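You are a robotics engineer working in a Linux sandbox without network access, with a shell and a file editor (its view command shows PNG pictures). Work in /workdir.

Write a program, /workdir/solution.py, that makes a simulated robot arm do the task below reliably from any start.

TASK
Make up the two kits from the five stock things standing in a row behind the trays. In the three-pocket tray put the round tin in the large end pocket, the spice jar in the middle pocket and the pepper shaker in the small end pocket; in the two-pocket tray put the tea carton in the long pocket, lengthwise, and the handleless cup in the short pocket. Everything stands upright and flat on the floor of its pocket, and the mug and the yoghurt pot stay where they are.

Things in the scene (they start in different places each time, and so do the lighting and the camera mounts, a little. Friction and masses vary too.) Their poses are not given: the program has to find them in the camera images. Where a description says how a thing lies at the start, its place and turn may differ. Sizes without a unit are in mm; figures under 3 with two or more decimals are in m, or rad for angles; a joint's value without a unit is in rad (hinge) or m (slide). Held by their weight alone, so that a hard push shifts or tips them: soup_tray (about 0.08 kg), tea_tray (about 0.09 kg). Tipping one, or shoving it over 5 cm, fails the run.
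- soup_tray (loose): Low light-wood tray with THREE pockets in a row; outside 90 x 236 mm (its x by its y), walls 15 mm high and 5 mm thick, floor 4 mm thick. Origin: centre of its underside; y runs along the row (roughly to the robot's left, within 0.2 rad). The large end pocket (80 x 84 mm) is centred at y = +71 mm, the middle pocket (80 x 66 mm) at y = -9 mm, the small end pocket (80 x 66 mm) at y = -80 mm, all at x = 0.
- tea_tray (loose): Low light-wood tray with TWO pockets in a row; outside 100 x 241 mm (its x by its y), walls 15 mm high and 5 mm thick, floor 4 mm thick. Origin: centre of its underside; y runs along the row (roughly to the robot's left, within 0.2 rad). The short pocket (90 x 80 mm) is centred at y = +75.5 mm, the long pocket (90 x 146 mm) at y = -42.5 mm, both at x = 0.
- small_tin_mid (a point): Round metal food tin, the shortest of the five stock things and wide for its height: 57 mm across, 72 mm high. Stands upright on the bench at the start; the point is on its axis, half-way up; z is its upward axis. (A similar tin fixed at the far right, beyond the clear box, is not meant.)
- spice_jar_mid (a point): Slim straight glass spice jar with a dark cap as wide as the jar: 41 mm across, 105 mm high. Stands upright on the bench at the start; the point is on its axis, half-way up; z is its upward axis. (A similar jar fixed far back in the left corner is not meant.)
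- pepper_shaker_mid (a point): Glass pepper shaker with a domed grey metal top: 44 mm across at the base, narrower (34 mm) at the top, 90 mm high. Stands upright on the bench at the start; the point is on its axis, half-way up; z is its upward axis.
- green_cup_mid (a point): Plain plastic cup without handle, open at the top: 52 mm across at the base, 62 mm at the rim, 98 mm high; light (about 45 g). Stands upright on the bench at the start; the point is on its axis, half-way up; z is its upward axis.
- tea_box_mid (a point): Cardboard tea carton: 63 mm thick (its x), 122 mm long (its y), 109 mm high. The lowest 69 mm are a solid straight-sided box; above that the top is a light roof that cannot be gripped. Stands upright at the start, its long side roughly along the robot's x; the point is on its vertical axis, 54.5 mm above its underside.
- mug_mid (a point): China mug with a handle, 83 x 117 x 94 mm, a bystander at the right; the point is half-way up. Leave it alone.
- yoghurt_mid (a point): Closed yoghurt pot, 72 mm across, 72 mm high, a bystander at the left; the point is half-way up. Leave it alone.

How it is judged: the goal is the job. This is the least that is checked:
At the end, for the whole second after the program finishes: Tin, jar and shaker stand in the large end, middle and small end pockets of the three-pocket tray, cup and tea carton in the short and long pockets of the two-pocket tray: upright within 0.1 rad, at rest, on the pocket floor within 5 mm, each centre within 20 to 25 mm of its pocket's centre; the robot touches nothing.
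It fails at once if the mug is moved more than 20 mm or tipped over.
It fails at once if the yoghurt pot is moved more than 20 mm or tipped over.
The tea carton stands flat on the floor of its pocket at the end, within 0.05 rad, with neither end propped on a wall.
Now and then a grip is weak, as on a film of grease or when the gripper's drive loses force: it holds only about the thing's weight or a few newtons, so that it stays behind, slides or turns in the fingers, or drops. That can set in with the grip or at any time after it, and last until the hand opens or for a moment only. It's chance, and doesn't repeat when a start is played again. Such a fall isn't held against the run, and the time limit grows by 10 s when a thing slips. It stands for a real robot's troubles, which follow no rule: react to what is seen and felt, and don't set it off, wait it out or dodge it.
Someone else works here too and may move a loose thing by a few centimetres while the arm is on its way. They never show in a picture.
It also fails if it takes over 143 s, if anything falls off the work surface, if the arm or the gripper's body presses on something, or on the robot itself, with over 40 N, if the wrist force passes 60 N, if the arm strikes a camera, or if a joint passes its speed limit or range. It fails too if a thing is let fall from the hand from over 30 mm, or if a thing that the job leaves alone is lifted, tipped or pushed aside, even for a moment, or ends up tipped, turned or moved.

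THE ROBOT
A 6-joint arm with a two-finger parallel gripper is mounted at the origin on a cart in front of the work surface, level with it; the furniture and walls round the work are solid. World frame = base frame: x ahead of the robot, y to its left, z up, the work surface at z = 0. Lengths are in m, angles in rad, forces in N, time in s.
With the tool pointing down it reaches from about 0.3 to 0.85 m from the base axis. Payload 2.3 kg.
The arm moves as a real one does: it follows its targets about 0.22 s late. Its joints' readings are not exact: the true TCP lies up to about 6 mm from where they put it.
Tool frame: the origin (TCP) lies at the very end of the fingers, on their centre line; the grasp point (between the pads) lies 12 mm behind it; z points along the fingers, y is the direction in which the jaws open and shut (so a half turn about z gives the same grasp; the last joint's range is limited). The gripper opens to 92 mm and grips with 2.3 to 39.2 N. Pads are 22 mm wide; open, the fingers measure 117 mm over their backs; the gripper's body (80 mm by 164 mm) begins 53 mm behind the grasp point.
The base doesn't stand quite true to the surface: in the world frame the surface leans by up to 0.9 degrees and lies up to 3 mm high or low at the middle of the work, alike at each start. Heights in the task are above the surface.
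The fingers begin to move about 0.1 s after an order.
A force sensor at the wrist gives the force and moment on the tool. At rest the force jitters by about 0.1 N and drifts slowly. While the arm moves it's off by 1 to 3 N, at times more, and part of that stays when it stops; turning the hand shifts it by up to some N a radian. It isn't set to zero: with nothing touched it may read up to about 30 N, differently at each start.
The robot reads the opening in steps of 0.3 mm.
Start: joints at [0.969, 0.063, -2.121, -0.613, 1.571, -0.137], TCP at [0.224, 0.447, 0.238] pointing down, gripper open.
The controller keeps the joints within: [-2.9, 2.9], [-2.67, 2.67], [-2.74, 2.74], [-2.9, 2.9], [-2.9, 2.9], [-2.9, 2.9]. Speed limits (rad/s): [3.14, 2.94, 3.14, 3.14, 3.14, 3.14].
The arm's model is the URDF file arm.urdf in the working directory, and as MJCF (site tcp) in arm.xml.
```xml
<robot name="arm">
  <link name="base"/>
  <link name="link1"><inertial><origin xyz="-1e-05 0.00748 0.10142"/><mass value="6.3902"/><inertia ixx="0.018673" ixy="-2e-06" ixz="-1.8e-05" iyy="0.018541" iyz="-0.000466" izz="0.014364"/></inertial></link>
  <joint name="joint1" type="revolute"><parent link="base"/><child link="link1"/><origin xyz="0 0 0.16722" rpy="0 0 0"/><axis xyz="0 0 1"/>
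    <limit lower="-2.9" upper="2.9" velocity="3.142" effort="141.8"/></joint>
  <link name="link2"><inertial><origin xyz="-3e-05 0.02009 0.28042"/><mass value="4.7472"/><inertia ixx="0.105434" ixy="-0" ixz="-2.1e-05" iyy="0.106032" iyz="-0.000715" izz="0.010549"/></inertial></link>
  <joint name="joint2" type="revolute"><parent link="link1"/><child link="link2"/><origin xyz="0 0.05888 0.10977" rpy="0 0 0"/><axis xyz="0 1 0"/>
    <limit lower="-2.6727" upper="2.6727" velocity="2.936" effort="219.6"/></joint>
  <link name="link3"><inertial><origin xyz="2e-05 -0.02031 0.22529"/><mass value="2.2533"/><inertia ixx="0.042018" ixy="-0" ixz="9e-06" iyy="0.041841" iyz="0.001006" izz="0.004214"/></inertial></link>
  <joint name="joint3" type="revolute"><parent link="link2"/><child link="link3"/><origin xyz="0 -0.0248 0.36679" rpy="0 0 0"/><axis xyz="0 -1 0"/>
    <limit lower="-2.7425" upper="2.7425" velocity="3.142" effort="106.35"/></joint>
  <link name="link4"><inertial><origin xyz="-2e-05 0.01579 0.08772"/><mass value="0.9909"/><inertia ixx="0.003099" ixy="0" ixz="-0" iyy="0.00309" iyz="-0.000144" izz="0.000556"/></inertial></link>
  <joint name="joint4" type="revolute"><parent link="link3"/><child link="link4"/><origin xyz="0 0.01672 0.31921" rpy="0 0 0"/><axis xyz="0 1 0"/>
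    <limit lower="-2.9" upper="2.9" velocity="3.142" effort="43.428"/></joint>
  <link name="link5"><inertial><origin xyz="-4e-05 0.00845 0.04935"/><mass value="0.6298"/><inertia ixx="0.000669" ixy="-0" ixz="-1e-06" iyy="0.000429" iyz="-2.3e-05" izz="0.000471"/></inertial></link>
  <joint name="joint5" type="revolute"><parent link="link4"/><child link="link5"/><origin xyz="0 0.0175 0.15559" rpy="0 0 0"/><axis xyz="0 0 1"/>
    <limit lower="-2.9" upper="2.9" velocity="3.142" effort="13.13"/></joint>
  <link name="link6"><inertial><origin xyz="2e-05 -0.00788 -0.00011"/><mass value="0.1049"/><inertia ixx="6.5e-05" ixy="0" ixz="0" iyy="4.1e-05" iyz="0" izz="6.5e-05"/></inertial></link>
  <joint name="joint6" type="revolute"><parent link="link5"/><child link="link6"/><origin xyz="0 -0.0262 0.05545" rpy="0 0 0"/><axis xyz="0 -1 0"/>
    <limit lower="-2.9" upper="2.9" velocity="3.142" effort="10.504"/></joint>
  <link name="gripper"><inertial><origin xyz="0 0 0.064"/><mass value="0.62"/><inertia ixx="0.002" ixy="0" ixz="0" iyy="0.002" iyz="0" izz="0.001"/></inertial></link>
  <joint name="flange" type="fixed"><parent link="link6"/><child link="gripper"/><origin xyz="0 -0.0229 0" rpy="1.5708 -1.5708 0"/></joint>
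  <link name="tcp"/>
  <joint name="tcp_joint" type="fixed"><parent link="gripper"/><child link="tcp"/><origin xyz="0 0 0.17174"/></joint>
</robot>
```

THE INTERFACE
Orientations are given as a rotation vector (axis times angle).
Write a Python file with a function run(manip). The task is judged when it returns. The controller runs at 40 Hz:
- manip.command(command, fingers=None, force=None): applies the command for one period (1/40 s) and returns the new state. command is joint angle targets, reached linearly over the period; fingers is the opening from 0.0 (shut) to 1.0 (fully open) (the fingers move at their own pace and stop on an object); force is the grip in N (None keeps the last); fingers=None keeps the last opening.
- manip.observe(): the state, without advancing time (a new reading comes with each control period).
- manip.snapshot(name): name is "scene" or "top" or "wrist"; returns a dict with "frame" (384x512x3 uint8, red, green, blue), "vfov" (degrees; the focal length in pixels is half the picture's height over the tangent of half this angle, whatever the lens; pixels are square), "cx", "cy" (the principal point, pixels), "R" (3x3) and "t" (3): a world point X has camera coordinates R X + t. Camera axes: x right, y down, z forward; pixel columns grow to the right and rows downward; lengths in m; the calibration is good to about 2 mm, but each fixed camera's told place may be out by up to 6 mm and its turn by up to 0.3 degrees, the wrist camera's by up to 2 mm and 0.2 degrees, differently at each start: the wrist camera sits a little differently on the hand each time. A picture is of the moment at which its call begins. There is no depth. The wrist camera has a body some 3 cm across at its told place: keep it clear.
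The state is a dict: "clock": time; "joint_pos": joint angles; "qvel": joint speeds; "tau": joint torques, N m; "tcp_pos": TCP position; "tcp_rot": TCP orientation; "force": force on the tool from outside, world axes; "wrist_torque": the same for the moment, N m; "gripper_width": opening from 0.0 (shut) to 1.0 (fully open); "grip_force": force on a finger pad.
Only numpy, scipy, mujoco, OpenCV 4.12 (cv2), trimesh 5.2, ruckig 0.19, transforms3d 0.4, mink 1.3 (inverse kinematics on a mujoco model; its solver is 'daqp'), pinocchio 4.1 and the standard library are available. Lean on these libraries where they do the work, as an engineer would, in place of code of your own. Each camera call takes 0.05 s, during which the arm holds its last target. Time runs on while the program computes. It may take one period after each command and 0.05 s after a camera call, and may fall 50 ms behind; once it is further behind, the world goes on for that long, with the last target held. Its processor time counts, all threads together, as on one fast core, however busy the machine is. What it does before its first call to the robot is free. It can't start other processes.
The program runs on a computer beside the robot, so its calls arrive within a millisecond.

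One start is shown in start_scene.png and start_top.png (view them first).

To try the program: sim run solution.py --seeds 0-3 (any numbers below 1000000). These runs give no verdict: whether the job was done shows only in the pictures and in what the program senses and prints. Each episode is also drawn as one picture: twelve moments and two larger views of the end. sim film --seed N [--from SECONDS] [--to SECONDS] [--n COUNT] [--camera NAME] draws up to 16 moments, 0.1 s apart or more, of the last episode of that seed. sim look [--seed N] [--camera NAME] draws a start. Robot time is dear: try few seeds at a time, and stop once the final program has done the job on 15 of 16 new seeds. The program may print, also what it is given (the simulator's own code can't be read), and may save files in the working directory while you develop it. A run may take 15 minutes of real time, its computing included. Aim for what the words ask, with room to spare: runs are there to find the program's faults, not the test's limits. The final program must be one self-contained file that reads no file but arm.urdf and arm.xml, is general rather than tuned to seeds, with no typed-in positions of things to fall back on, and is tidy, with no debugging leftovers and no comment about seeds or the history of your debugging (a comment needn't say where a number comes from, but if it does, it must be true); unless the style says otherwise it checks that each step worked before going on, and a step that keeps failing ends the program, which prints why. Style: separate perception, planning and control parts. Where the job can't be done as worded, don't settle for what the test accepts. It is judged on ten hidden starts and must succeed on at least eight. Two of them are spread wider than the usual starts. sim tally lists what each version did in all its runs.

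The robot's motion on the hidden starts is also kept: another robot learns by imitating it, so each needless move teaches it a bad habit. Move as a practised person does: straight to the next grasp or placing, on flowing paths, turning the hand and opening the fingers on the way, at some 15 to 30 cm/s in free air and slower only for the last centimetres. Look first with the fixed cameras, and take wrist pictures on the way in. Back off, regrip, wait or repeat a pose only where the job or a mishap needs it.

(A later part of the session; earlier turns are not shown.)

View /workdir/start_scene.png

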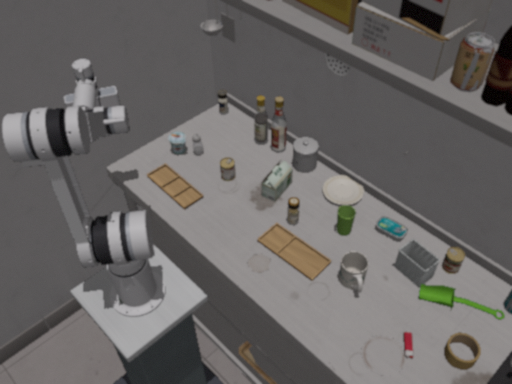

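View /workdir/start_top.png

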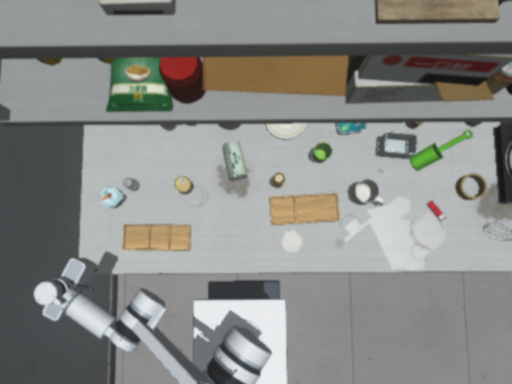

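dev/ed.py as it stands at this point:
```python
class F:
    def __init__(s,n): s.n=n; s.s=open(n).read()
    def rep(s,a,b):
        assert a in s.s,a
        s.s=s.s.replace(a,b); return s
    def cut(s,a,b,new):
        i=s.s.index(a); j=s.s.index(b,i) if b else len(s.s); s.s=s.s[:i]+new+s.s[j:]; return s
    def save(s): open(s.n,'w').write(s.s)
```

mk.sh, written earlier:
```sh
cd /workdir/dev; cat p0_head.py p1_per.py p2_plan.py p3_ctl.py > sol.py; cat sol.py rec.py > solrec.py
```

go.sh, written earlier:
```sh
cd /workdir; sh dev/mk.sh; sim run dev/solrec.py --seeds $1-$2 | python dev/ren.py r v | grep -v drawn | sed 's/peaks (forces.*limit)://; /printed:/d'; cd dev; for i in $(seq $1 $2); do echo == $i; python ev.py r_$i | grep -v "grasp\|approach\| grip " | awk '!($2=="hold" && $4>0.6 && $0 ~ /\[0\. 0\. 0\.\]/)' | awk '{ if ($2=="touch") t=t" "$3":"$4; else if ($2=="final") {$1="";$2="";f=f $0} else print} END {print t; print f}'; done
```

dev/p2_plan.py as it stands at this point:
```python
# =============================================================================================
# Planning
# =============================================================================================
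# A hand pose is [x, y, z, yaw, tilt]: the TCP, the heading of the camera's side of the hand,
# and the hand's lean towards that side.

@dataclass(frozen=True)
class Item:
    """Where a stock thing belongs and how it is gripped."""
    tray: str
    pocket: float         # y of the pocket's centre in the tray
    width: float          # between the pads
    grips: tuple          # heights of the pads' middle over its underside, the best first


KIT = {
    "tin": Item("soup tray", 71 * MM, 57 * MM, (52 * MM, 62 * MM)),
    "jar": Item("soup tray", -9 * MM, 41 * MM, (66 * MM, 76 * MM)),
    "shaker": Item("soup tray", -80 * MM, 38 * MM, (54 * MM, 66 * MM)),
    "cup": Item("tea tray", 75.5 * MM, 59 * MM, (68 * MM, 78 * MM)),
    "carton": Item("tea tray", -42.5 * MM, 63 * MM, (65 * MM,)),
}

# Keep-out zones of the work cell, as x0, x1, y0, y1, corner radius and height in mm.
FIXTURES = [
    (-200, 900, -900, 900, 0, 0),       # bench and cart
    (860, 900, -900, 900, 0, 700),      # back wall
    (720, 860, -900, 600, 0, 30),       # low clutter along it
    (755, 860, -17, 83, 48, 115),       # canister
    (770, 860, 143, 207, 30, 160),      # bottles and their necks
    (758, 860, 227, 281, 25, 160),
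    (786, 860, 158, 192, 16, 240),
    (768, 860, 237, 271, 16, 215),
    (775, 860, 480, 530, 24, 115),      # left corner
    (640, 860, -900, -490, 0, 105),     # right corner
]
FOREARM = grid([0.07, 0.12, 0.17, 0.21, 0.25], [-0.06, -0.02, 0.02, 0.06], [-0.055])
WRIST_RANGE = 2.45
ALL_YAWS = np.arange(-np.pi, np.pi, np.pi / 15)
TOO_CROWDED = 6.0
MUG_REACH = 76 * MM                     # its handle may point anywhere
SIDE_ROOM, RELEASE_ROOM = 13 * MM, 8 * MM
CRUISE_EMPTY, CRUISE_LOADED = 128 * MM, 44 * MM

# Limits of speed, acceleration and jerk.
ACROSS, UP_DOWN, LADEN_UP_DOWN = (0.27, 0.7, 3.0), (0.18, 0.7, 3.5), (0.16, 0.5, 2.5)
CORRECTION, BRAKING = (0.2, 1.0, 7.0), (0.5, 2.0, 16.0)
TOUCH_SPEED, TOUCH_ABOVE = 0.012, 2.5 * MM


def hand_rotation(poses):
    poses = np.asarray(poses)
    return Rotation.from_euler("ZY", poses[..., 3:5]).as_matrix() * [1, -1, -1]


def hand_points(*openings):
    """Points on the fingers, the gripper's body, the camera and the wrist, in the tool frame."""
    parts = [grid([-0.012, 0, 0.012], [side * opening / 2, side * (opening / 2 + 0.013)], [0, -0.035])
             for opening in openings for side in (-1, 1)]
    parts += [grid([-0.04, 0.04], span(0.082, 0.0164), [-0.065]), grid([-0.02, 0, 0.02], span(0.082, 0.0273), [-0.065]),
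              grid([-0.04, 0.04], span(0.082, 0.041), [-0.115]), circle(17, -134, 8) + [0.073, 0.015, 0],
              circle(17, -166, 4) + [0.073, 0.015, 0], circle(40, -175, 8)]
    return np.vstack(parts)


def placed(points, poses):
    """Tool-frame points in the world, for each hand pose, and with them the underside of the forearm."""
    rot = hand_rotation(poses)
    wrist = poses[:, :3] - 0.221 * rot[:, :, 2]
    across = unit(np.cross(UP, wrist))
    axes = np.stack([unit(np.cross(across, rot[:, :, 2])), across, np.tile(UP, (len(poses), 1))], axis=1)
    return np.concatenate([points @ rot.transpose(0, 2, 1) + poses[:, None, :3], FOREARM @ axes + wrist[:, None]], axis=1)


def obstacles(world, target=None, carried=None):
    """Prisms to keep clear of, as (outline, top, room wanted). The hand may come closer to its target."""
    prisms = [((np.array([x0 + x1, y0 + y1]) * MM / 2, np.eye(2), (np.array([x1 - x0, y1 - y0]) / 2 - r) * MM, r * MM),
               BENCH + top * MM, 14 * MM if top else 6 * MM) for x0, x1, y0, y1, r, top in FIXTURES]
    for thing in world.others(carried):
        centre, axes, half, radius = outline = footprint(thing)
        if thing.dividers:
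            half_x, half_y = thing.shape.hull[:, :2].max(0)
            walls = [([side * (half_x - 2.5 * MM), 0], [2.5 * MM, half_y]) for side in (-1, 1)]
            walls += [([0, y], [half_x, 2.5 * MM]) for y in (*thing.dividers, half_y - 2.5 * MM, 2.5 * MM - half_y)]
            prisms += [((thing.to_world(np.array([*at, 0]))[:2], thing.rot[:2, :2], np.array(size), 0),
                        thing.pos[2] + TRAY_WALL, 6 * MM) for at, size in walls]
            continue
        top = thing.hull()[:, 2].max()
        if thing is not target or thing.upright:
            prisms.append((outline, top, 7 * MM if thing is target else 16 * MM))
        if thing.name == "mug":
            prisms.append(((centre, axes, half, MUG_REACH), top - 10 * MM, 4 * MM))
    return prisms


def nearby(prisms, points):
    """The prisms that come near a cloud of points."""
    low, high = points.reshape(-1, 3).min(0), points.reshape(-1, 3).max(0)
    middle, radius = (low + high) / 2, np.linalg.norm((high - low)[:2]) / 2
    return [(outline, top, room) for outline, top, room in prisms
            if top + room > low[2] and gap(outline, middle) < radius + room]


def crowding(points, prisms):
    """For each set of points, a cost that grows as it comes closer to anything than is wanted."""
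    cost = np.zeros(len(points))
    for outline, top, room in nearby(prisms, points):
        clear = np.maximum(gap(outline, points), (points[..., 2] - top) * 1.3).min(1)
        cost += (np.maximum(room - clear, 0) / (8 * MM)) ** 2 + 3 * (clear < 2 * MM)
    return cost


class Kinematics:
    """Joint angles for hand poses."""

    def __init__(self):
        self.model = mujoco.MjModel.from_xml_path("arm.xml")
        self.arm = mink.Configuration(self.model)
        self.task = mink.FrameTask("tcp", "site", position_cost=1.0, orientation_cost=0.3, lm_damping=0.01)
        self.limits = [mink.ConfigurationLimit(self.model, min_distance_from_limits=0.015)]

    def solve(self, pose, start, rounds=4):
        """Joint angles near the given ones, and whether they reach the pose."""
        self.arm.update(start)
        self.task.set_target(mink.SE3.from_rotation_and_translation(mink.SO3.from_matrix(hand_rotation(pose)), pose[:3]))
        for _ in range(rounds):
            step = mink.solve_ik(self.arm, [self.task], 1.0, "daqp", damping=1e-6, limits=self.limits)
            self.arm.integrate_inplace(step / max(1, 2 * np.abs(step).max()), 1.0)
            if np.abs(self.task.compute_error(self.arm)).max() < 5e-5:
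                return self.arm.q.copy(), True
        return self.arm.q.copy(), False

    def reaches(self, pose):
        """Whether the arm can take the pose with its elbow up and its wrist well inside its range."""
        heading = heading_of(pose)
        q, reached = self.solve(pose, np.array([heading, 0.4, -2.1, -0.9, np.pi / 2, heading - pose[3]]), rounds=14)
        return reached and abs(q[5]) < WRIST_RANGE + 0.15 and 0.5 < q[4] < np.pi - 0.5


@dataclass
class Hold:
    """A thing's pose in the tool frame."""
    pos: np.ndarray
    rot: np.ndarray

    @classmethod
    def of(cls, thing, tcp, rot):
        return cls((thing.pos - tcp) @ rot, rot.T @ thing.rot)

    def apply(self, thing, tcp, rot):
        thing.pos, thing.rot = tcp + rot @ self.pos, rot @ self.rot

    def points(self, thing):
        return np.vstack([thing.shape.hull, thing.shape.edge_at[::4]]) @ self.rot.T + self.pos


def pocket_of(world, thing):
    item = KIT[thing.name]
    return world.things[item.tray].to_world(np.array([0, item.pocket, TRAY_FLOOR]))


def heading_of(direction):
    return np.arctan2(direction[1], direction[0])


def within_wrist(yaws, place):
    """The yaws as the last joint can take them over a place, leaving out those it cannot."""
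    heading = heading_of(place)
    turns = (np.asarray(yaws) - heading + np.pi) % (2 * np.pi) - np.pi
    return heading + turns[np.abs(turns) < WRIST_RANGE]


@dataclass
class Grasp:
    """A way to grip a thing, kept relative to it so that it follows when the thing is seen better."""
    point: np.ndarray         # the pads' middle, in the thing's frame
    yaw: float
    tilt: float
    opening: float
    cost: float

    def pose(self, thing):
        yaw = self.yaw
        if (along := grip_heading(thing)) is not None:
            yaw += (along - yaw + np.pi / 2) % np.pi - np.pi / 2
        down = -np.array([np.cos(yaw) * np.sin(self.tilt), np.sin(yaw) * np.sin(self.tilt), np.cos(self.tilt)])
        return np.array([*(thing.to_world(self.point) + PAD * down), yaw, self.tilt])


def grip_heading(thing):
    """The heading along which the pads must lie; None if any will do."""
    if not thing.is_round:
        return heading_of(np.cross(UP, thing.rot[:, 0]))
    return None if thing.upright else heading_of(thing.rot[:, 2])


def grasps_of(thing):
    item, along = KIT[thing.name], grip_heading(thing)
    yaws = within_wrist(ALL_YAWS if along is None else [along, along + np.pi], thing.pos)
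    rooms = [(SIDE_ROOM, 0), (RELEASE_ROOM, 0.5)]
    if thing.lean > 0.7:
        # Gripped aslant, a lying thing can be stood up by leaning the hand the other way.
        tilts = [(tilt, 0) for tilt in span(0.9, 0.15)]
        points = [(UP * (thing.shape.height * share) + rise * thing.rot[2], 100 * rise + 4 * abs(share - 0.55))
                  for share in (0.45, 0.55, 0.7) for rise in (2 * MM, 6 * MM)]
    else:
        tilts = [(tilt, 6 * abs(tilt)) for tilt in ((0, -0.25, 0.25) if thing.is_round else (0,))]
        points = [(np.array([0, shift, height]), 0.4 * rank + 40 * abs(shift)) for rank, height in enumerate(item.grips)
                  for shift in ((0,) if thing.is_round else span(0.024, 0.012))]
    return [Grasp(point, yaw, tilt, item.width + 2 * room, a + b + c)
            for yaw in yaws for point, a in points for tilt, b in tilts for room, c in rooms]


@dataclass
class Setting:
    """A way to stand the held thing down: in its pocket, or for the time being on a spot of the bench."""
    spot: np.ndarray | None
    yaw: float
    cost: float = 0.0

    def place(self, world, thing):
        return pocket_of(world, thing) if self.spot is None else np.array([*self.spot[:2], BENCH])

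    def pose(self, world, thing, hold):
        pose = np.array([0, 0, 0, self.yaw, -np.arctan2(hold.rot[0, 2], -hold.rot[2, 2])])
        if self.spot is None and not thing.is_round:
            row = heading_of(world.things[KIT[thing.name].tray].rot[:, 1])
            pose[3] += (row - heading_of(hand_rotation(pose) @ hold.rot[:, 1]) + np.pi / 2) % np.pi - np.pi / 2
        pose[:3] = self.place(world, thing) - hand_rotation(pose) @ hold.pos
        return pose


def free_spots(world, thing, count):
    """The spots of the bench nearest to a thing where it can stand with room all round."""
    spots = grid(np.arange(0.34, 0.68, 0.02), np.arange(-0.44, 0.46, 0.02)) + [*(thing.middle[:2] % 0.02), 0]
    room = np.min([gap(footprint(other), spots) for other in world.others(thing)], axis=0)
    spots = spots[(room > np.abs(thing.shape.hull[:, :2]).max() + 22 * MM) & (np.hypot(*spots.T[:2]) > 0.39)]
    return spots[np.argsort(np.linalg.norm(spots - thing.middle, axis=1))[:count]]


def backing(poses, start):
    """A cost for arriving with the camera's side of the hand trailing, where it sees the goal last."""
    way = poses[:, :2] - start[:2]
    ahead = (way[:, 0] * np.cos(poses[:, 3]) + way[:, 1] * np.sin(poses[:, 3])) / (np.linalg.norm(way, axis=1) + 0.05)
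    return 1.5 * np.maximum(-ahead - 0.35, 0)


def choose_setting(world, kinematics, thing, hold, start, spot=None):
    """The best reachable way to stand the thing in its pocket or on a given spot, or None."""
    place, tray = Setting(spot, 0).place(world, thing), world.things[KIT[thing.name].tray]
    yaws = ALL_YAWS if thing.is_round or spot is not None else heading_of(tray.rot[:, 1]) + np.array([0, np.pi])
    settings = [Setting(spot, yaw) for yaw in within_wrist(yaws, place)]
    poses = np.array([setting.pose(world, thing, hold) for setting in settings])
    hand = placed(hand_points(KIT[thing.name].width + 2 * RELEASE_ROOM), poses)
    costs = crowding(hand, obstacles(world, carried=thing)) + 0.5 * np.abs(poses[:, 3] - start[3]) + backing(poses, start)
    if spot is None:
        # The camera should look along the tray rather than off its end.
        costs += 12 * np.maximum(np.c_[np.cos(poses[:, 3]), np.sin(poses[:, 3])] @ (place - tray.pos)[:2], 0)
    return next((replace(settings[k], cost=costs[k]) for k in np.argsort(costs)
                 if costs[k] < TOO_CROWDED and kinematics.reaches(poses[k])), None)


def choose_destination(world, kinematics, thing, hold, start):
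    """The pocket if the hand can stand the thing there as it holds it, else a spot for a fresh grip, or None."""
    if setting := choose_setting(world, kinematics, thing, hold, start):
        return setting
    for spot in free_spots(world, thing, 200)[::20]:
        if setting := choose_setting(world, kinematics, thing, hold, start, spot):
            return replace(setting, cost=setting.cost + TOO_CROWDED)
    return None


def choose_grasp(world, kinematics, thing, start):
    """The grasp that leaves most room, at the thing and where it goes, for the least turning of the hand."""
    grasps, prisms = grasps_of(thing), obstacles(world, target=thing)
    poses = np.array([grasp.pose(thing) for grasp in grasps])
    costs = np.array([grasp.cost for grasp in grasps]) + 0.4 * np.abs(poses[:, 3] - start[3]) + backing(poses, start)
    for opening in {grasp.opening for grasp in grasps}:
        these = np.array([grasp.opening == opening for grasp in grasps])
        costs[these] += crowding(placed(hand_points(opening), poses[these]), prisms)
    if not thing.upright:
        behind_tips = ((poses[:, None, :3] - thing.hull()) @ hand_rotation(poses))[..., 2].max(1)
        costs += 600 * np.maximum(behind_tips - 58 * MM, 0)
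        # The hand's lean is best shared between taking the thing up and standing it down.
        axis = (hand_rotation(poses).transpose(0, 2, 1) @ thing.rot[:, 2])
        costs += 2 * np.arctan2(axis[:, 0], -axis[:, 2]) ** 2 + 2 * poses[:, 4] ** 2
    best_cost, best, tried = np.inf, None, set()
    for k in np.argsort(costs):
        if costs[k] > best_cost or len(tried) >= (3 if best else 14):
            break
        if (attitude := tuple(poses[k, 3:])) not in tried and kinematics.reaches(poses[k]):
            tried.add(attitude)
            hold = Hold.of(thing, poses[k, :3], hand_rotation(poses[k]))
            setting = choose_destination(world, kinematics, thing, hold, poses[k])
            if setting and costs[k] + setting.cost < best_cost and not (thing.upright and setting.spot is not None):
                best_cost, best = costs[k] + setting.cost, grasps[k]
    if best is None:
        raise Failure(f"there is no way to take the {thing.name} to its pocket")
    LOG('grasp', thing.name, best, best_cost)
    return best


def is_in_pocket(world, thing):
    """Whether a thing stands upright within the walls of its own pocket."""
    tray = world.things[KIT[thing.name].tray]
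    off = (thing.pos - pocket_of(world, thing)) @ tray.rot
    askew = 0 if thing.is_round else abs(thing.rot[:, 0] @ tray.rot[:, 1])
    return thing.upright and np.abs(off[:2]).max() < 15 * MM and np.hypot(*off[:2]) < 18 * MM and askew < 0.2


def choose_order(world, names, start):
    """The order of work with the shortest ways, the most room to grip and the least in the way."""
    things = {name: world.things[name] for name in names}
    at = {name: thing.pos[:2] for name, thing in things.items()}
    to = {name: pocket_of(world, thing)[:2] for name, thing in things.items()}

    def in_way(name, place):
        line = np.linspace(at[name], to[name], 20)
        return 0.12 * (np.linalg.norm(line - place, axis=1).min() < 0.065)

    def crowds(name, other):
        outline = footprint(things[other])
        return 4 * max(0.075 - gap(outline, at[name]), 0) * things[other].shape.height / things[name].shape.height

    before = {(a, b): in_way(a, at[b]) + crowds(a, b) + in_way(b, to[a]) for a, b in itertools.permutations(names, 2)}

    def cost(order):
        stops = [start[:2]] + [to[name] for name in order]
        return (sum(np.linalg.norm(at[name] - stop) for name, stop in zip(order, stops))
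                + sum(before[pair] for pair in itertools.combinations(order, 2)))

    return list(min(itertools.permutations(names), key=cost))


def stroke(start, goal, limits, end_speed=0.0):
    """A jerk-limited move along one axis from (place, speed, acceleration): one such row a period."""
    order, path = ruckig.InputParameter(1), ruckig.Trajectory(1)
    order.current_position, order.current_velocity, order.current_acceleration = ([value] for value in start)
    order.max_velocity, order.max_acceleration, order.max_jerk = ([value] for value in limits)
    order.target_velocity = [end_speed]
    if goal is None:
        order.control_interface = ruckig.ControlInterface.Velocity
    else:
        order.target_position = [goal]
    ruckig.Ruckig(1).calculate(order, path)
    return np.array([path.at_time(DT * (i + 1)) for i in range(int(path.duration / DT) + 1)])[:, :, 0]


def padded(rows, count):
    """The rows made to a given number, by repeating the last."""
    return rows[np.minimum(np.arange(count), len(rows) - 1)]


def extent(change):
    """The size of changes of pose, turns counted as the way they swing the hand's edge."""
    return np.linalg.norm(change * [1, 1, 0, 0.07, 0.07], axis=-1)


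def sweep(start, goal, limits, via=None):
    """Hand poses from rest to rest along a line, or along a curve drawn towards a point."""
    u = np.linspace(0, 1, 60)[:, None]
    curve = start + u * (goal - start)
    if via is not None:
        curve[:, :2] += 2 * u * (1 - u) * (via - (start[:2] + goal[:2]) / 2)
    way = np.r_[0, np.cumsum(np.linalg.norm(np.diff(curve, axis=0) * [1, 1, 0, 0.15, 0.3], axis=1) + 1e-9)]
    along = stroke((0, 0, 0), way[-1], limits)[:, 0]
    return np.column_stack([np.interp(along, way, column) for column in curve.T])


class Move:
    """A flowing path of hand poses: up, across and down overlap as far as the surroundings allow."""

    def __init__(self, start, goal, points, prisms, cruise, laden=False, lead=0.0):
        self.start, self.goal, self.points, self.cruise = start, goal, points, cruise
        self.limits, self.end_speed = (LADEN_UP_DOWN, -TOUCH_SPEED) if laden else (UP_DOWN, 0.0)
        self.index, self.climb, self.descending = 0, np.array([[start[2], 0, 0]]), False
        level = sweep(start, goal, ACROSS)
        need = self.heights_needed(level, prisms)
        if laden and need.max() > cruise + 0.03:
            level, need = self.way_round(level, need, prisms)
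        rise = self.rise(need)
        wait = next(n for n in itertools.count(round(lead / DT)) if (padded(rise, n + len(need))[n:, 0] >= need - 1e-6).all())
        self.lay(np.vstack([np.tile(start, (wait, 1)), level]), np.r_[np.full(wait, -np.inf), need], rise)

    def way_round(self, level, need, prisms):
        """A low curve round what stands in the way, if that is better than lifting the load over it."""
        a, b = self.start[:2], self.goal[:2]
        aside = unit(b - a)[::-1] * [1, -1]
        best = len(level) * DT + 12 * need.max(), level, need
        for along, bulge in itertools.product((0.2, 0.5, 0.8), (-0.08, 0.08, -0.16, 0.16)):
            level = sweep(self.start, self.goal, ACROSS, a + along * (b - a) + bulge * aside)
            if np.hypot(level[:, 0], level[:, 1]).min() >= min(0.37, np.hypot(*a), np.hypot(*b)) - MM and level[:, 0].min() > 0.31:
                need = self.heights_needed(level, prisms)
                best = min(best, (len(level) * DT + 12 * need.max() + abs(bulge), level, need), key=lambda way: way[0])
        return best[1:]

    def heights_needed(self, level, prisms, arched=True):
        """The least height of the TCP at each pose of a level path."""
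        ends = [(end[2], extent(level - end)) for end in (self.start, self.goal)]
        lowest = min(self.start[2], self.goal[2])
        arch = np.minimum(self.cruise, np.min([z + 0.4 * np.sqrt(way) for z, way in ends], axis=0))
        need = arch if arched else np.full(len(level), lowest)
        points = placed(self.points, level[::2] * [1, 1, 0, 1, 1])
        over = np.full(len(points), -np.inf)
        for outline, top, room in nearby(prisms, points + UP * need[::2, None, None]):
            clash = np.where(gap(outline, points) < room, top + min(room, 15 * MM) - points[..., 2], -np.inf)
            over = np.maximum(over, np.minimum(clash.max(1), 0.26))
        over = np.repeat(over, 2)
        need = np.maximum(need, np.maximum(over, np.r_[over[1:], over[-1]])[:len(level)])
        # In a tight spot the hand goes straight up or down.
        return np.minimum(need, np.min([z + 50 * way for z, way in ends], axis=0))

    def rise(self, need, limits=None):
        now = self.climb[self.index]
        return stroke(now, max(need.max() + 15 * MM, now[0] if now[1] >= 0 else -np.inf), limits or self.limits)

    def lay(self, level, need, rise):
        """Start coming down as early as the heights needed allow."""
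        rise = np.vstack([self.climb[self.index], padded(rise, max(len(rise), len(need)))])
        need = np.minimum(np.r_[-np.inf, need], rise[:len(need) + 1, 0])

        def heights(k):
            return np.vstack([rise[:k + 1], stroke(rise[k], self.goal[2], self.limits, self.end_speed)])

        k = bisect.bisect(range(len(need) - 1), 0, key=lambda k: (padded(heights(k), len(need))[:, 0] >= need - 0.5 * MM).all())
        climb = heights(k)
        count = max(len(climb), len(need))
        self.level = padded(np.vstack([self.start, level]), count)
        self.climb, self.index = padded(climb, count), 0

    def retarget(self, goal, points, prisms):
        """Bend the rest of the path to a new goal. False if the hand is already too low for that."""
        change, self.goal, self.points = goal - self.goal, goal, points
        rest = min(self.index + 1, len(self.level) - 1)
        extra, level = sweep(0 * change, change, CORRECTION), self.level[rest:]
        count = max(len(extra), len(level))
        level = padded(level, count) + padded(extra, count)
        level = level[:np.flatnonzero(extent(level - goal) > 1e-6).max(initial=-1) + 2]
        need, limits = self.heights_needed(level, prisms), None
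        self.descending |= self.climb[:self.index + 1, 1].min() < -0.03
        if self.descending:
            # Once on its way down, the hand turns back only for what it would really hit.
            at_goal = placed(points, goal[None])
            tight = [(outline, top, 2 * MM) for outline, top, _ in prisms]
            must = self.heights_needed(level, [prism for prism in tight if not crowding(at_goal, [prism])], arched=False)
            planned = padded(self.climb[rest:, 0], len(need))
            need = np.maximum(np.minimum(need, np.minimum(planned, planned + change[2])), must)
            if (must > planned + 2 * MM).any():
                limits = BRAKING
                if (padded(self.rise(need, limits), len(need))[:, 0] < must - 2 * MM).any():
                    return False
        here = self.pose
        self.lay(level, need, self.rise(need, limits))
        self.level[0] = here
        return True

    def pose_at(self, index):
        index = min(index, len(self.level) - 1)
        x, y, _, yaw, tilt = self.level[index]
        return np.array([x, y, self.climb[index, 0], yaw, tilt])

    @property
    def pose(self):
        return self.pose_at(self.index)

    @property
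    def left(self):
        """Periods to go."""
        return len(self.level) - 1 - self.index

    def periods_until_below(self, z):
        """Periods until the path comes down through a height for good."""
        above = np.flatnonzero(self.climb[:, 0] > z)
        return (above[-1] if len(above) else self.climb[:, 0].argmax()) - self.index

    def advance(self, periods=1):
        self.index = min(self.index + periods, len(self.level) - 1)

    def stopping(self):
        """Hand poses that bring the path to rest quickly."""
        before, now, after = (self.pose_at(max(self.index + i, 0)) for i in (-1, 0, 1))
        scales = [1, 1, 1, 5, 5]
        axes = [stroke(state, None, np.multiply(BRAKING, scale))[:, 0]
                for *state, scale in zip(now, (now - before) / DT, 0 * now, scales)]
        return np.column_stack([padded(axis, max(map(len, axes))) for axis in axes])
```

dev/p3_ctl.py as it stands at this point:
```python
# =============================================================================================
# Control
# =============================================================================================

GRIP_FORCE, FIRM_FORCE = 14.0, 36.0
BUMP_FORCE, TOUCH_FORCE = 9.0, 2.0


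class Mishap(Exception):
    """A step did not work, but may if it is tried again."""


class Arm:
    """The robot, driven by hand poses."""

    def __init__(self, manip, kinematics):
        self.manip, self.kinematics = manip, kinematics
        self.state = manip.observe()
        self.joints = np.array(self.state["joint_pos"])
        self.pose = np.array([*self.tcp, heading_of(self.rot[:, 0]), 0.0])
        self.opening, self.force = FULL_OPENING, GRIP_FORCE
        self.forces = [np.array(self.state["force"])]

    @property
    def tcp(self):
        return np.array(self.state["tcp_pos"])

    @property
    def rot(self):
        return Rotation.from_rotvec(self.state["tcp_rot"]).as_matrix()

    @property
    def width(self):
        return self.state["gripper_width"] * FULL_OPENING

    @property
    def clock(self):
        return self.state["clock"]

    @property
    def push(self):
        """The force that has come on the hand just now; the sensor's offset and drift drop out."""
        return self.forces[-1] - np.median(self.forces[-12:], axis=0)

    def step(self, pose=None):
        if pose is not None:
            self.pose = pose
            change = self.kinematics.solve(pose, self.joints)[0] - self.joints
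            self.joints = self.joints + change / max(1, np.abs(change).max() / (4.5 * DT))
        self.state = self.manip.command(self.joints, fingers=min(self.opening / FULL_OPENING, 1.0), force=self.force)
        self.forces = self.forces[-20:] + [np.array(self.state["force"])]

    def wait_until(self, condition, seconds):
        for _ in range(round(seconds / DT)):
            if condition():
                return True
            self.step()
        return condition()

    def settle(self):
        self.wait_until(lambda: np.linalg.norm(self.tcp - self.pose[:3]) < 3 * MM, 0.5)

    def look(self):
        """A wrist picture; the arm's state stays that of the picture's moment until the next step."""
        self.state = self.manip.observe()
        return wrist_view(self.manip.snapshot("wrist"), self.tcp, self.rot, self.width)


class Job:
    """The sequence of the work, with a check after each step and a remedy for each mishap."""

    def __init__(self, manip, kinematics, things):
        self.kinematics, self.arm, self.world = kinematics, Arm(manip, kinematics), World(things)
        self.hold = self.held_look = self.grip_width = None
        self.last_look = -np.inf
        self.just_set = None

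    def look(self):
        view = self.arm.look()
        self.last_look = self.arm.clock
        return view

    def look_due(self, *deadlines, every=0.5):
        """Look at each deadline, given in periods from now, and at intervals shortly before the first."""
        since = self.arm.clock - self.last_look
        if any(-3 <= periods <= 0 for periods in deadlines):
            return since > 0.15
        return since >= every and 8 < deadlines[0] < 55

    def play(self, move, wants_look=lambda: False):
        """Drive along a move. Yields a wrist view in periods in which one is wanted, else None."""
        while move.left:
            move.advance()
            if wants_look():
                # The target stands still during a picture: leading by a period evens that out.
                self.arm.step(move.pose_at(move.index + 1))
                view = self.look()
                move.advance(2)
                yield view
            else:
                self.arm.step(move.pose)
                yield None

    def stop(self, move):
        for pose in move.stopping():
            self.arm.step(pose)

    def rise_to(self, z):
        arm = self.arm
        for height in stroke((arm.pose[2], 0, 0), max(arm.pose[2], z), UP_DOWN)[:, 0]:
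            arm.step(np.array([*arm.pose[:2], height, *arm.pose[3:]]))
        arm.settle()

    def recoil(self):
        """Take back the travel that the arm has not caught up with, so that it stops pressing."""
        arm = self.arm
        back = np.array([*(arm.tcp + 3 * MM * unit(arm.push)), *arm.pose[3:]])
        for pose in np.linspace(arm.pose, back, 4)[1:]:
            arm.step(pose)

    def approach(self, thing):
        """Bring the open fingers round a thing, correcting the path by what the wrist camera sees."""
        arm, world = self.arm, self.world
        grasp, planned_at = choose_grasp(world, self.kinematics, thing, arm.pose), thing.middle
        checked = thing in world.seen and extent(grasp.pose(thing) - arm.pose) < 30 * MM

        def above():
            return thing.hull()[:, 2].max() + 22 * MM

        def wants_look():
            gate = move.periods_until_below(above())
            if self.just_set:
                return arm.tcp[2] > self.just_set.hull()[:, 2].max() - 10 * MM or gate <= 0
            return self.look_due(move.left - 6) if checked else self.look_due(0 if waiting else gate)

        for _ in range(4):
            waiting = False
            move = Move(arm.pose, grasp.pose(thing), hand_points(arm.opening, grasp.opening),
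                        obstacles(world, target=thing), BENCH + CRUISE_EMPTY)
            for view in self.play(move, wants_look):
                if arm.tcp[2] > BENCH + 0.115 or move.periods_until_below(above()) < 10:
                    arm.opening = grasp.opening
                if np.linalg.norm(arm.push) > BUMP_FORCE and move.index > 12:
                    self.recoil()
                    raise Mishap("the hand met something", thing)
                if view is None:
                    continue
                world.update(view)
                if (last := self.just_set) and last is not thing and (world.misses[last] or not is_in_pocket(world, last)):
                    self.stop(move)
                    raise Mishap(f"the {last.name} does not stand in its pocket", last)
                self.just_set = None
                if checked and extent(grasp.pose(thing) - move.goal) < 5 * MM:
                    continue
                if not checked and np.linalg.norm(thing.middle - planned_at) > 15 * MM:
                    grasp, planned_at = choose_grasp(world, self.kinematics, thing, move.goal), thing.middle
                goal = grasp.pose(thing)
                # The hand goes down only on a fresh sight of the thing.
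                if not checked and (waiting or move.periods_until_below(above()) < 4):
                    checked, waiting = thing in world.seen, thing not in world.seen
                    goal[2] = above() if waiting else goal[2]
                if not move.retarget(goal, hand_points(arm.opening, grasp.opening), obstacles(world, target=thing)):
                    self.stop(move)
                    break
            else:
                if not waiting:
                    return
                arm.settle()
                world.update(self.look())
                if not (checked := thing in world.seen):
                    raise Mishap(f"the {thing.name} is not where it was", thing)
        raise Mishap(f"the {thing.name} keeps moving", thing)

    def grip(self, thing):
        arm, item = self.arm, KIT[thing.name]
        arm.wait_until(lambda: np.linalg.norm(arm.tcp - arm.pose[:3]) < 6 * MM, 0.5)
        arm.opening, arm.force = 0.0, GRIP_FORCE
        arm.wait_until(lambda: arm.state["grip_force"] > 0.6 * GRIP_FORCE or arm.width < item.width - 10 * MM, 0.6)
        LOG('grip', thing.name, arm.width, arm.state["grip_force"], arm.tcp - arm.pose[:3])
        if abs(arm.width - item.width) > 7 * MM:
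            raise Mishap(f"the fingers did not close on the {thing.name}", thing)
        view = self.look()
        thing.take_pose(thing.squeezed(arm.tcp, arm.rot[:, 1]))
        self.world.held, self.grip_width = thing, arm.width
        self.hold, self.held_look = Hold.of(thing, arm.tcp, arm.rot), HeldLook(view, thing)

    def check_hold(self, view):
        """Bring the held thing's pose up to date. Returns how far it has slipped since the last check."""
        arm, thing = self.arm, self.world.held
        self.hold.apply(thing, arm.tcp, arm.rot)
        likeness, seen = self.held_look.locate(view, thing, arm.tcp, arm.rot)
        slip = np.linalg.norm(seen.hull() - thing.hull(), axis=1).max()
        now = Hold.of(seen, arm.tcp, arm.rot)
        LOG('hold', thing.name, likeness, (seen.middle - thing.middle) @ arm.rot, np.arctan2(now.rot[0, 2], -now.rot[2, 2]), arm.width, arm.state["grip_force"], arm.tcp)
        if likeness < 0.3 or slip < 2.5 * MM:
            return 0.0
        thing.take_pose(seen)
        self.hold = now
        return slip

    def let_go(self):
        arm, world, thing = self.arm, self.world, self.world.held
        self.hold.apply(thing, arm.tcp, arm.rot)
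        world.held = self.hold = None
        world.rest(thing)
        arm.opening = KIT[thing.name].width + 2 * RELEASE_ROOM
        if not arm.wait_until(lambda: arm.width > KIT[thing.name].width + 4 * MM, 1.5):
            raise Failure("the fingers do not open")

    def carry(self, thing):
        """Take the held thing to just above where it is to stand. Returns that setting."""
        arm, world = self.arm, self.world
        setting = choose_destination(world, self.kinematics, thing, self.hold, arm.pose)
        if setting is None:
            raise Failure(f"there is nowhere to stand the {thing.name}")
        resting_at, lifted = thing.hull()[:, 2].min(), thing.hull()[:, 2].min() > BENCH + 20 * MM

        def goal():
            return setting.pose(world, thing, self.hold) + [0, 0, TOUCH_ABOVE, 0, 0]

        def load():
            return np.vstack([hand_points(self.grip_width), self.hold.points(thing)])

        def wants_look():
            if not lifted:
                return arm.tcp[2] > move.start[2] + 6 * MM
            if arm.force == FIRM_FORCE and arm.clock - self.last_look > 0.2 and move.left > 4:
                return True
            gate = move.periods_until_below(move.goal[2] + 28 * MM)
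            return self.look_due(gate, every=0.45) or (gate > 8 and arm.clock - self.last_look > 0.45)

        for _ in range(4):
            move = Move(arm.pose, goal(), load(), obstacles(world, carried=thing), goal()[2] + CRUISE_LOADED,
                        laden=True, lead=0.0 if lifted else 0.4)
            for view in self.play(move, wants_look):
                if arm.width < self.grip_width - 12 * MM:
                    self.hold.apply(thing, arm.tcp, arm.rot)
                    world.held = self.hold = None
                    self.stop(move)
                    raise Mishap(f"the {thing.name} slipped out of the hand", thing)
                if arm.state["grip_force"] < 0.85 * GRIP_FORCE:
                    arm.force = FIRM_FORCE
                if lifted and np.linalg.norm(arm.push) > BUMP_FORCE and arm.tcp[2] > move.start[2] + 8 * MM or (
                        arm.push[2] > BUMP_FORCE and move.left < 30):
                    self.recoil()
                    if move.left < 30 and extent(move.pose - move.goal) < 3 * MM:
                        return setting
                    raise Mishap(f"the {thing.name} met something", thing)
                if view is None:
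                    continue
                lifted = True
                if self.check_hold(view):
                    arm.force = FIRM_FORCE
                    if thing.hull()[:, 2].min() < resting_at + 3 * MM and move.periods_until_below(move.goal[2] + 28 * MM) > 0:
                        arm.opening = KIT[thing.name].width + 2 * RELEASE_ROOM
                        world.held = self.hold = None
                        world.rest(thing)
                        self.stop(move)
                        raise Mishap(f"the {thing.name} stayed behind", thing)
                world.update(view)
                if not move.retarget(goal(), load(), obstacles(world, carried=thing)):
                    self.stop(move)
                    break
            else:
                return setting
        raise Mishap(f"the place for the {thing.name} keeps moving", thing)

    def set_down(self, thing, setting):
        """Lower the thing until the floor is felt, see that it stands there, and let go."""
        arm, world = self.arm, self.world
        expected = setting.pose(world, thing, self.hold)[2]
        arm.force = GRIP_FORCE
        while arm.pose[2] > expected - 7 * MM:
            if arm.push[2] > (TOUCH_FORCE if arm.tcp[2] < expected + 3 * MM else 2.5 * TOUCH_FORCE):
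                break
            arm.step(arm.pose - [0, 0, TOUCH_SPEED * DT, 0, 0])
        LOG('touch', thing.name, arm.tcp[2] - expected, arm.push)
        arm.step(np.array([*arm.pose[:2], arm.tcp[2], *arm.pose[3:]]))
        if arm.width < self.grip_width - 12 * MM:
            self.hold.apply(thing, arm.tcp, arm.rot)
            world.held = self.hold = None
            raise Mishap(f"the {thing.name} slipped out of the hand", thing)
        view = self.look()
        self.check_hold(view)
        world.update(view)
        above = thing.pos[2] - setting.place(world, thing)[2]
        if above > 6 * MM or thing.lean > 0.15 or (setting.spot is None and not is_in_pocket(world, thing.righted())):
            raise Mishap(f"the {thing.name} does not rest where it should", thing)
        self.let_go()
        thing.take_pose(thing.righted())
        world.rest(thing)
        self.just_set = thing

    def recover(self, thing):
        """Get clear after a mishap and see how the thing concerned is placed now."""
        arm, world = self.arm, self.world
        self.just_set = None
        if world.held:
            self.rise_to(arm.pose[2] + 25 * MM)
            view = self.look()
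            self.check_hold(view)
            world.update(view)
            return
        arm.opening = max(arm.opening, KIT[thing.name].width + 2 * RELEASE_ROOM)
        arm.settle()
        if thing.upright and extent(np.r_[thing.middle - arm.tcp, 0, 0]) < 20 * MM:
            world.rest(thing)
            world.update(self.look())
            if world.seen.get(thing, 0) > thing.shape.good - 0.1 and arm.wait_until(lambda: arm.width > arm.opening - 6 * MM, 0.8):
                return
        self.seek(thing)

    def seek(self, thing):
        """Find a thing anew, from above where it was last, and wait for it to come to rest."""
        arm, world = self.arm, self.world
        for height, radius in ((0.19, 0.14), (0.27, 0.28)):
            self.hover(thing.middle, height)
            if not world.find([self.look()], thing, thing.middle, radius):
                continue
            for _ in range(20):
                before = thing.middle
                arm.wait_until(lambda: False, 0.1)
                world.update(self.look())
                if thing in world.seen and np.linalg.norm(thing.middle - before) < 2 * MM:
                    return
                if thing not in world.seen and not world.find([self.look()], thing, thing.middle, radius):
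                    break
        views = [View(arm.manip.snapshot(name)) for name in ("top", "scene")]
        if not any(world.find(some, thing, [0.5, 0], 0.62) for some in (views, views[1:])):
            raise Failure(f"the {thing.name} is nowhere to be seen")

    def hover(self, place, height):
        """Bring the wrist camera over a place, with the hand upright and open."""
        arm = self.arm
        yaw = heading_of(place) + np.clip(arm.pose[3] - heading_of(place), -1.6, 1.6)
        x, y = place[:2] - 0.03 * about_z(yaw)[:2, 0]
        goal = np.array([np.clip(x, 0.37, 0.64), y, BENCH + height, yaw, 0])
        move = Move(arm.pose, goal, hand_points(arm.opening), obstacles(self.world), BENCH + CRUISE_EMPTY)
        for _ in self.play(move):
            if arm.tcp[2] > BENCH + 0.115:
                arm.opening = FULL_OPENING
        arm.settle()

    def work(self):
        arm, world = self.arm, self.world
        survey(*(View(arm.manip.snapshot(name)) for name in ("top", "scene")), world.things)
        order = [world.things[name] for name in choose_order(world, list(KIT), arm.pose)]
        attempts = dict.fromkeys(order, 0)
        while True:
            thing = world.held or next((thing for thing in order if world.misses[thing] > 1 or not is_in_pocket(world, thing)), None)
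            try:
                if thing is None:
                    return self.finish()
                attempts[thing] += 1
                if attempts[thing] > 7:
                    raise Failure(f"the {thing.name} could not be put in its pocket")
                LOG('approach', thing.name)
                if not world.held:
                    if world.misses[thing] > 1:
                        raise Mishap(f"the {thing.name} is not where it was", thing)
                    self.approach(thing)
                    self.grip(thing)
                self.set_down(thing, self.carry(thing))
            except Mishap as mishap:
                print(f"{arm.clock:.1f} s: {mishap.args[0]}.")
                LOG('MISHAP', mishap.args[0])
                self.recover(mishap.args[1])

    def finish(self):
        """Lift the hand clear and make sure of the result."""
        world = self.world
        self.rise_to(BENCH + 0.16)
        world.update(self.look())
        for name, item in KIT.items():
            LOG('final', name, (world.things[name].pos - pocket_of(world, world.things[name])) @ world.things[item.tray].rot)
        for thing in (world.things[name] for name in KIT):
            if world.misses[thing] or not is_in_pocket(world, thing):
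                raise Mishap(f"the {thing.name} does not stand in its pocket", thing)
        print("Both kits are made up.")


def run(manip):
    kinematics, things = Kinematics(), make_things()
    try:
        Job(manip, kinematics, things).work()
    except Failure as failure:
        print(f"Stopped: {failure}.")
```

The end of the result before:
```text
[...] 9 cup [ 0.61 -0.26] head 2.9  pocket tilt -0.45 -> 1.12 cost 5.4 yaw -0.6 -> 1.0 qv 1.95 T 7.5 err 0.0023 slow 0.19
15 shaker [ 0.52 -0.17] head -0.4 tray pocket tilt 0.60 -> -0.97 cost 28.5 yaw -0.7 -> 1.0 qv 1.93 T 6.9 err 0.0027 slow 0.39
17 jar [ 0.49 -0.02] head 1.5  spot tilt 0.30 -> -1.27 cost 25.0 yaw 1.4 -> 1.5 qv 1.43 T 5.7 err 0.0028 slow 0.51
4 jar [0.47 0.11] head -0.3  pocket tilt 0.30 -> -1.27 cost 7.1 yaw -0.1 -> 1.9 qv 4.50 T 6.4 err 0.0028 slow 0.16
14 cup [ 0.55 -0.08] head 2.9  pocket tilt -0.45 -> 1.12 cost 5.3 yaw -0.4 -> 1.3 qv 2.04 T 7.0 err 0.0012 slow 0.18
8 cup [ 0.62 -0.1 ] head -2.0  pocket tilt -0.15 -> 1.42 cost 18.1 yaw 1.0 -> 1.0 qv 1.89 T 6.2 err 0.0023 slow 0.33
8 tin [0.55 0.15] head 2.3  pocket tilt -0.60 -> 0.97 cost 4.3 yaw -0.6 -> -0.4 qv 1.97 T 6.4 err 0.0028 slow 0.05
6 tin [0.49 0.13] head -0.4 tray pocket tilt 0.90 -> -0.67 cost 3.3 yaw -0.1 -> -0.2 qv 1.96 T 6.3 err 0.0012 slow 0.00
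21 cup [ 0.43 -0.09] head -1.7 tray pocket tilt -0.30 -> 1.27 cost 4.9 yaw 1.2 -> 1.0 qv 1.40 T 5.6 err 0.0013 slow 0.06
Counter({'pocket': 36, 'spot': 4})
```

```bash
cd /workdir/dev; python - <<'E'
from ed import F
f=F('p2_plan.py')
f.rep("""

@dataclass
class Hold:""","""
    def can_go(self, start, goal):
        \"\"\"Whether the arm reaches the goal and, if the hand leans, the poses on the way there.\"\"\"
        leaning = max(abs(start[4]), abs(goal[4])) > 0.3
        way = np.linspace(start, goal, 6)[1:] + [0, 0, CRUISE_LOADED, 0, 0] if leaning else []
        return all(self.reaches(pose) for pose in (goal, *way))


@dataclass
class Hold:""")
f.rep("kinematics.reaches(poses[k])","kinematics.can_go(start, poses[k])")
f.rep("""        level = sweep(start, goal, ACROSS)
""","""        self.across = LEANING if max(abs(start[4]), abs(goal[4])) > 0.3 else ACROSS
        level = sweep(start, goal, self.across)
""")
f.rep("sweep(self.start, self.goal, ACROSS,","sweep(self.start, self.goal, self.across,")
f.rep("CORRECTION, BRAKING = (0.2, 1.0, 7.0), (0.5, 2.0, 16.0)","LEANING, CORRECTION, BRAKING = (0.17, 0.4, 2.0), (0.2, 1.0, 7.0), (0.5, 2.0, 16.0)")
f.save()
f=F('p3_ctl.py')
f.cut("    def step(self, pose=None):","    def wait_until",'''    def step(self, pose=None, periods=1):
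        """Command a pose that lies some periods of travel ahead, taking longer if a joint would run too fast."""
        before = self.joints
        if pose is not None:
            self.pose, self.joints = pose, self.kinematics.solve(pose, before)[0]
        parts = int(np.abs(self.joints - before).max() / (JOINT_SPEED * DT * periods)) + 1
        for joints in np.linspace(before, self.joints, parts + 1)[1:]:
            self.state = self.manip.command(joints, fingers=min(self.opening / FULL_OPENING, 1.0), force=self.force)
            self.forces = self.forces[-20:] + [np.array(self.state["force"])]

''')
f.rep("BUMP_FORCE, TOUCH","JOINT_SPEED = 2.3\nBUMP_FORCE, TOUCH")
f.cut("        while move.left:","    def stop(",'''        periods = 1
        while move.left:
            move.advance()
            if wants_look():
                # The target stands still during a picture: leading by a period evens that out.
                self.arm.step(move.pose_at(move.index + 1), periods=2)
                view, periods = self.look(), 2
                move.advance(2)
                yield view
                if not move.left:
                    self.arm.step(move.pose, periods)
            else:
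                self.arm.step(move.pose, periods)
                periods = 1
                yield None

''')
f.rep("""            self.arm.step(pose)

    def rise_to""","""            self.arm.step(pose, periods=1.25)

    def rise_to""")
f.save()
E
sh mk.sh; export OPENBLAS_NUM_THREADS=1; python lie.py 0 40 | awk '{print $0}' | sort -t v -k2 | tail -12;  time sh go.sh 10 17
```

```text
15 cup [ 0.58 -0.25] head 3.1  pocket tilt -0.45 -> 1.12 cost 4.8 yaw -0.4 -> -1.7 qv 1.65 T 8.0 err 0.0012 slow 0.00
14 cup [ 0.63 -0.09] head -2.5  pocket tilt -0.30 -> 1.27 cost 5.1 yaw 0.5 -> 1.3 qv 1.67 T 8.2 err 0.0030 slow 0.27
6 cup [0.5  0.07] head -1.5 tray pocket tilt -0.75 -> 0.82 cost 4.4 yaw 1.8 -> 2.3 qv 1.70 T 7.6 err 0.0012 slow 0.00
22 tin [ 0.66 -0.1 ] head -2.6  pocket tilt -0.60 -> 0.97 cost 4.3 yaw 0.4 -> 1.3 qv 1.79 T 8.1 err 0.0012 slow 0.07
14 cup [ 0.55 -0.08] head 2.9  pocket tilt -0.45 -> 1.12 cost 5.3 yaw -0.4 -> 1.3 qv 1.82 T 9.1 err 0.0023 slow 0.23
18 shaker [0.6  0.08] head -2.8  spot tilt -0.30 -> 1.27 cost 15.0 yaw 0.5 -> 0.6 qv 1.84 T 7.1 err 0.0012 slow 0.11
9 cup [0.59 0.01] head -1.0  pocket tilt -0.30 -> 1.27 cost 5.0 yaw 2.1 -> 1.9 qv 1.94 T 7.4 err 0.0028 slow 0.20
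9 jar [ 0.6  -0.06] head -2.7  pocket tilt -0.60 -> 0.97 cost 5.5 yaw 0.4 -> 0.2 qv 1.94 T 7.7 err 0.0013 slow 0.00
4 jar [0.47 0.11] head -0.3  pocket tilt 0.30 -> -1.27 cost 7.1 yaw -0.1 -> 1.9 qv 1.99 T 8.0 err 0.0012 slow 0.15
17 jar [0.41 0.1 ] head -3.0 tray pocket tilt -0.30 -> 1.27 cost 24.4 yaw 0.4 -> -0.2 qv 2.03 T 7.5 err 0.0012 slow 0.14
20 jar [ 0.46 -0.14] head 2.3  pocket tilt 0.75 -> -0.82 cost 4.8 yaw 2.0 -> -1.5 qv 2.34 T 8.9 err 0.0028 slow 0.06
18 tin [0.48 0.09] head 2.9  pocket tilt -0.60 -> 0.97 cost 4.1 yaw -0.0 -> -0.0 qv 2.51 T 7.8 err 0.0012 slow 0.07
seed 10: ran (37.08 s, 0.68 s of it while the program computed)
   {'wrist_N': 18.18, 'joint_speed': 0.32}
    4.2 s: the tin stayed behind.
    6.3 s: the tin stayed behind.
    Both kits are made up.
seed 11: ran (37.52 s, 0.87 s of it while the program computed)
   {'wrist_N': 17.97, 'joint_speed': 0.45}
    Both kits are made up.
seed 12: ran (38.29 s, 0.69 s of it while the program computed)
   {'wrist_N': 13.7, 'joint_speed': 0.33}
    Both kits are made up.
seed 13: ran (32.45 s, 0.5 s of it while the program computed)
   {'wrist_N': 12.75, 'joint_speed': 0.49}; upsets: ['small_tin was moved 32 mm at 2.4 s']
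    Both kits are made up.
seed 14: ran (34.81 s, 0.71 s of it while the program computed)
   {'wrist_N': 16.16, 'joint_speed': 0.39}
    Both kits are made up.
seed 15: ran (31.61 s, 0.51 s of it while the program computed)
   {'wrist_N': 15.36, 'joint_speed': 0.52}
    Both kits are made up.
seed 16: ran (34.8 s, 0.57 s of it while the program computed)
   {'wrist_N': 16.22, 'joint_speed': 0.51}; upsets: ['small_tin was moved 20 mm at 8.1 s']
    Both kits are made up.
seed 17: ran (39.2 s, 0.75 s of it while the program computed)
   {'wrist_N': 17.98, 'joint_speed': 0.34}
    5.0 s: the shaker stayed behind.
    Both kits are made up.
8 run
== 10
1.10 follow yoghurt 1.00 0.53 [-12.1 -12.2   0. ] [500.2 399.7  -4.5]
1.10 follow soup tray 0.49 0.94 [-10.8 -13.5   0. ] [413.2 142.8  -4.5]
2.15 follow yoghurt 1.00 0.35 None [483.2 384.8  -4.5]
2.50 follow yoghurt 1.00 0.39 [9.7 3.3 0. ] [483.2 384.8  -4.5]
3.95 hold tin 0.98 [ 0. -0.  7.] 0.0020 0.0574 5.96 [560.3 210.9  44. ]
4.20 MISHAP the tin stayed behind
6.05 hold tin 0.98 [0. 0. 7.] 0.0045 0.0574 5.36 [558.9 212.8  44.1]
6.30 MISHAP the tin stayed behind
 tin:0.0001 carton:-0.0000 jar:-0.0003 cup:-0.0001 shaker:-0.0001
  tin [-1.3 -1.3 -0. ]  jar [ 3.8 -0.8 -0. ]  shaker [ 2.2 0.1 -0. ]  cup [ 1.5 -3.3 -0. ]  carton [3.6 2.3 0. ]
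== 11
2.08 follow carton 1.00 0.69 [ 6.  -9.1 -0. ] [535.9 244.5  -4.5]
2.08 follow tea tray 0.50 0.88 [ 3.3 -8.7  0. ] [425.  -61.   -4.5]
 tin:-0.0007 carton:0.0008 jar:-0.0006 cup:0.0002 shaker:-0.0001
  tin [-1.3 -2.1 -0. ]  jar [ 0.9 -1.6 -0. ]  shaker [-2. -0.7 -0. ]  cup [-2.3 2.1 -0. ]  carton [ 3.2 -3.1 -0. ]
== 12
13.12 follow yoghurt 0.84 0.35 None [507.9 298.6  -4.5]
15.90 follow yoghurt 1.00 0.35 None [508.5 298.6  -4.5]
22.57 follow yoghurt 1.00 0.35 None [505.5 296.7  -4.5]
23.20 follow yoghurt 1.00 0.35 None [505.5 296.7  -4.5]
 jar:-0.0003 cup:-0.0010 carton:-0.0002 shaker:-0.0001 tin:-0.0002
  tin [-0.9 -1.8 -0. ]  jar [ 0.5 1.8 -0. ]  shaker [-1. -0.4 -0. ]  cup [ 2.2 1.2 -0. ]  carton [ 3.5 1. -0. ]
== 13
2.52 follow tin 1.00 1.00 [-17.4 -25.2   0. ] [571.4  83.3  -4.5]
20.95 follow mug 0.57 0.79 [9.9 5.8 0. ] [ 531.2 -347.7   -4.5]
 tin:0.0001 shaker:-0.0002 jar:-0.0001 cup:-0.0008 carton:-0.0001
  tin [ 0.4 2.5 -0. ]  jar [ 1.4 3.8 -0. ]  shaker [-1.1 1.1 -0. ]  cup [ 1.6 -0.2 -0. ]  carton [ 2.4 -2.2 0. ]
== 14
0.97 follow tea tray 0.77 0.92 [ -2.5 -19.4   0. ] [370.4 277.8  -4.5]
1.50 follow yoghurt 1.00 0.70 [ 3.1 18.   0. ] [492.  307.9  -4.5]
2.83 follow yoghurt 1.00 0.35 None [496.5 325.6  -4.5]
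3.88 follow yoghurt 1.00 0.35 None [496.5 325.6  -4.5]
4.83 follow carton 0.82 0.44 [-2.8 -9.2  0. ] [540.5 105.2  -4.5]
 tin:0.0007 carton:-0.0003 jar:0.0001 shaker:-0.0002 cup:-0.0012
  tin [ 1. 1.9 -0. ]  jar [ 0.8 0.1 -0. ]  shaker [-2.1 -0.9 -0. ]  cup [ 0.2 2.6 -0. ]  carton [1.7 4.8 0. ]
== 15
1.73 follow yoghurt 1.00 0.35 None [499.2 436.6  -4.5]
2.28 follow yoghurt 0.77 0.52 [10.   9.8  0. ] [498.3 437.6  -4.5]
 jar:-0.0005 tin:-0.0003 shaker:-0.0000 cup:-0.0001 carton:-0.0003
  tin [ -0.3 -11. -0. ]  jar [ 1.3 -14.5 -0. ]  shaker [-4. -1.1 -0. ]  cup [-2.8 3.5 -0. ]  carton [-0.6 -2.5 -0. ]
== 16
11.38 follow tin 0.85 0.96 [19.2  2.5  0. ] [ 593.1 -231.2   -4.5]
23.75 hold shaker 0.59 [0. 0. 0.] 0.0014 0.0371 13.74 [544.5 -80.5 142.9]
 carton:0.0005 jar:-0.0004 cup:-0.0004 shaker:-0.0005 tin:-0.0002
  tin [-1. -0.6 0. ]  jar [ 0.5 -0.1 0. ]  shaker [-1.3 0.1 0. ]  cup [-0.1 -3.7 -0. ]  carton [-1.6 -3.8 0. ]
== 17
4.80 hold shaker 0.91 [ 0. -0.  6.] 0.0011 0.0353 4.18 [545.6 -71.6  46.3]
5.05 MISHAP the shaker stayed behind
6.35 cand shaker 0.83 0.0000 [541.4 -72.3  40.5]
6.35 cand shaker 0.44 1.57 [ 628.6 -171.9   17.4]
6.35 cand shaker 0.43 1.57 [ 515.5 -173.1   17.6]
6.35 cand shaker 0.45 1.57 [ 622.3 -171.5   17.5]
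6.35 cand shaker 0.40 1.57 [545.5 -80.2  17.5]
6.35 cand shaker 0.54 0.20 [546.1 -64.9  44.4]
6.35 cand shaker 0.55 0.21 [553.7 -62.3  44.6]
6.35 cand shaker 0.48 0.22 [554.9 -65.6  44.6]
6.35 cand shaker 0.45 0.22 [549.8 -74.3  44.2]
6.35 cand shaker 0.56 0.21 [546.6 -76.   44.5]
6.35 cand shaker 0.90 0.18 [542.9 -71.8  44.8]
6.35 cand shaker 0.82 0.19 [544.6 -69.   44.6]
6.35 cand shaker 0.55 0.22 [544.1 -64.   44.7]
11.52 hold shaker 0.85 [-0.3  0.   3. ] 0.0964 0.0332 14.30 [408.5  39.   57.7]
 shaker:0.0040 carton:-0.0003 tin:-0.0005 cup:0.0002 jar:-0.0003
  tin [ 2.9 2.7 -0. ]  jar [ 1.5 0. -0. ]  shaker [5.4 0.4 0. ]  cup [-0.7 -0.2 -0. ]  carton [3.1 1.6 0. ]

real	2m30.939s
user	0m1.004s
sys	0m0.281s
```

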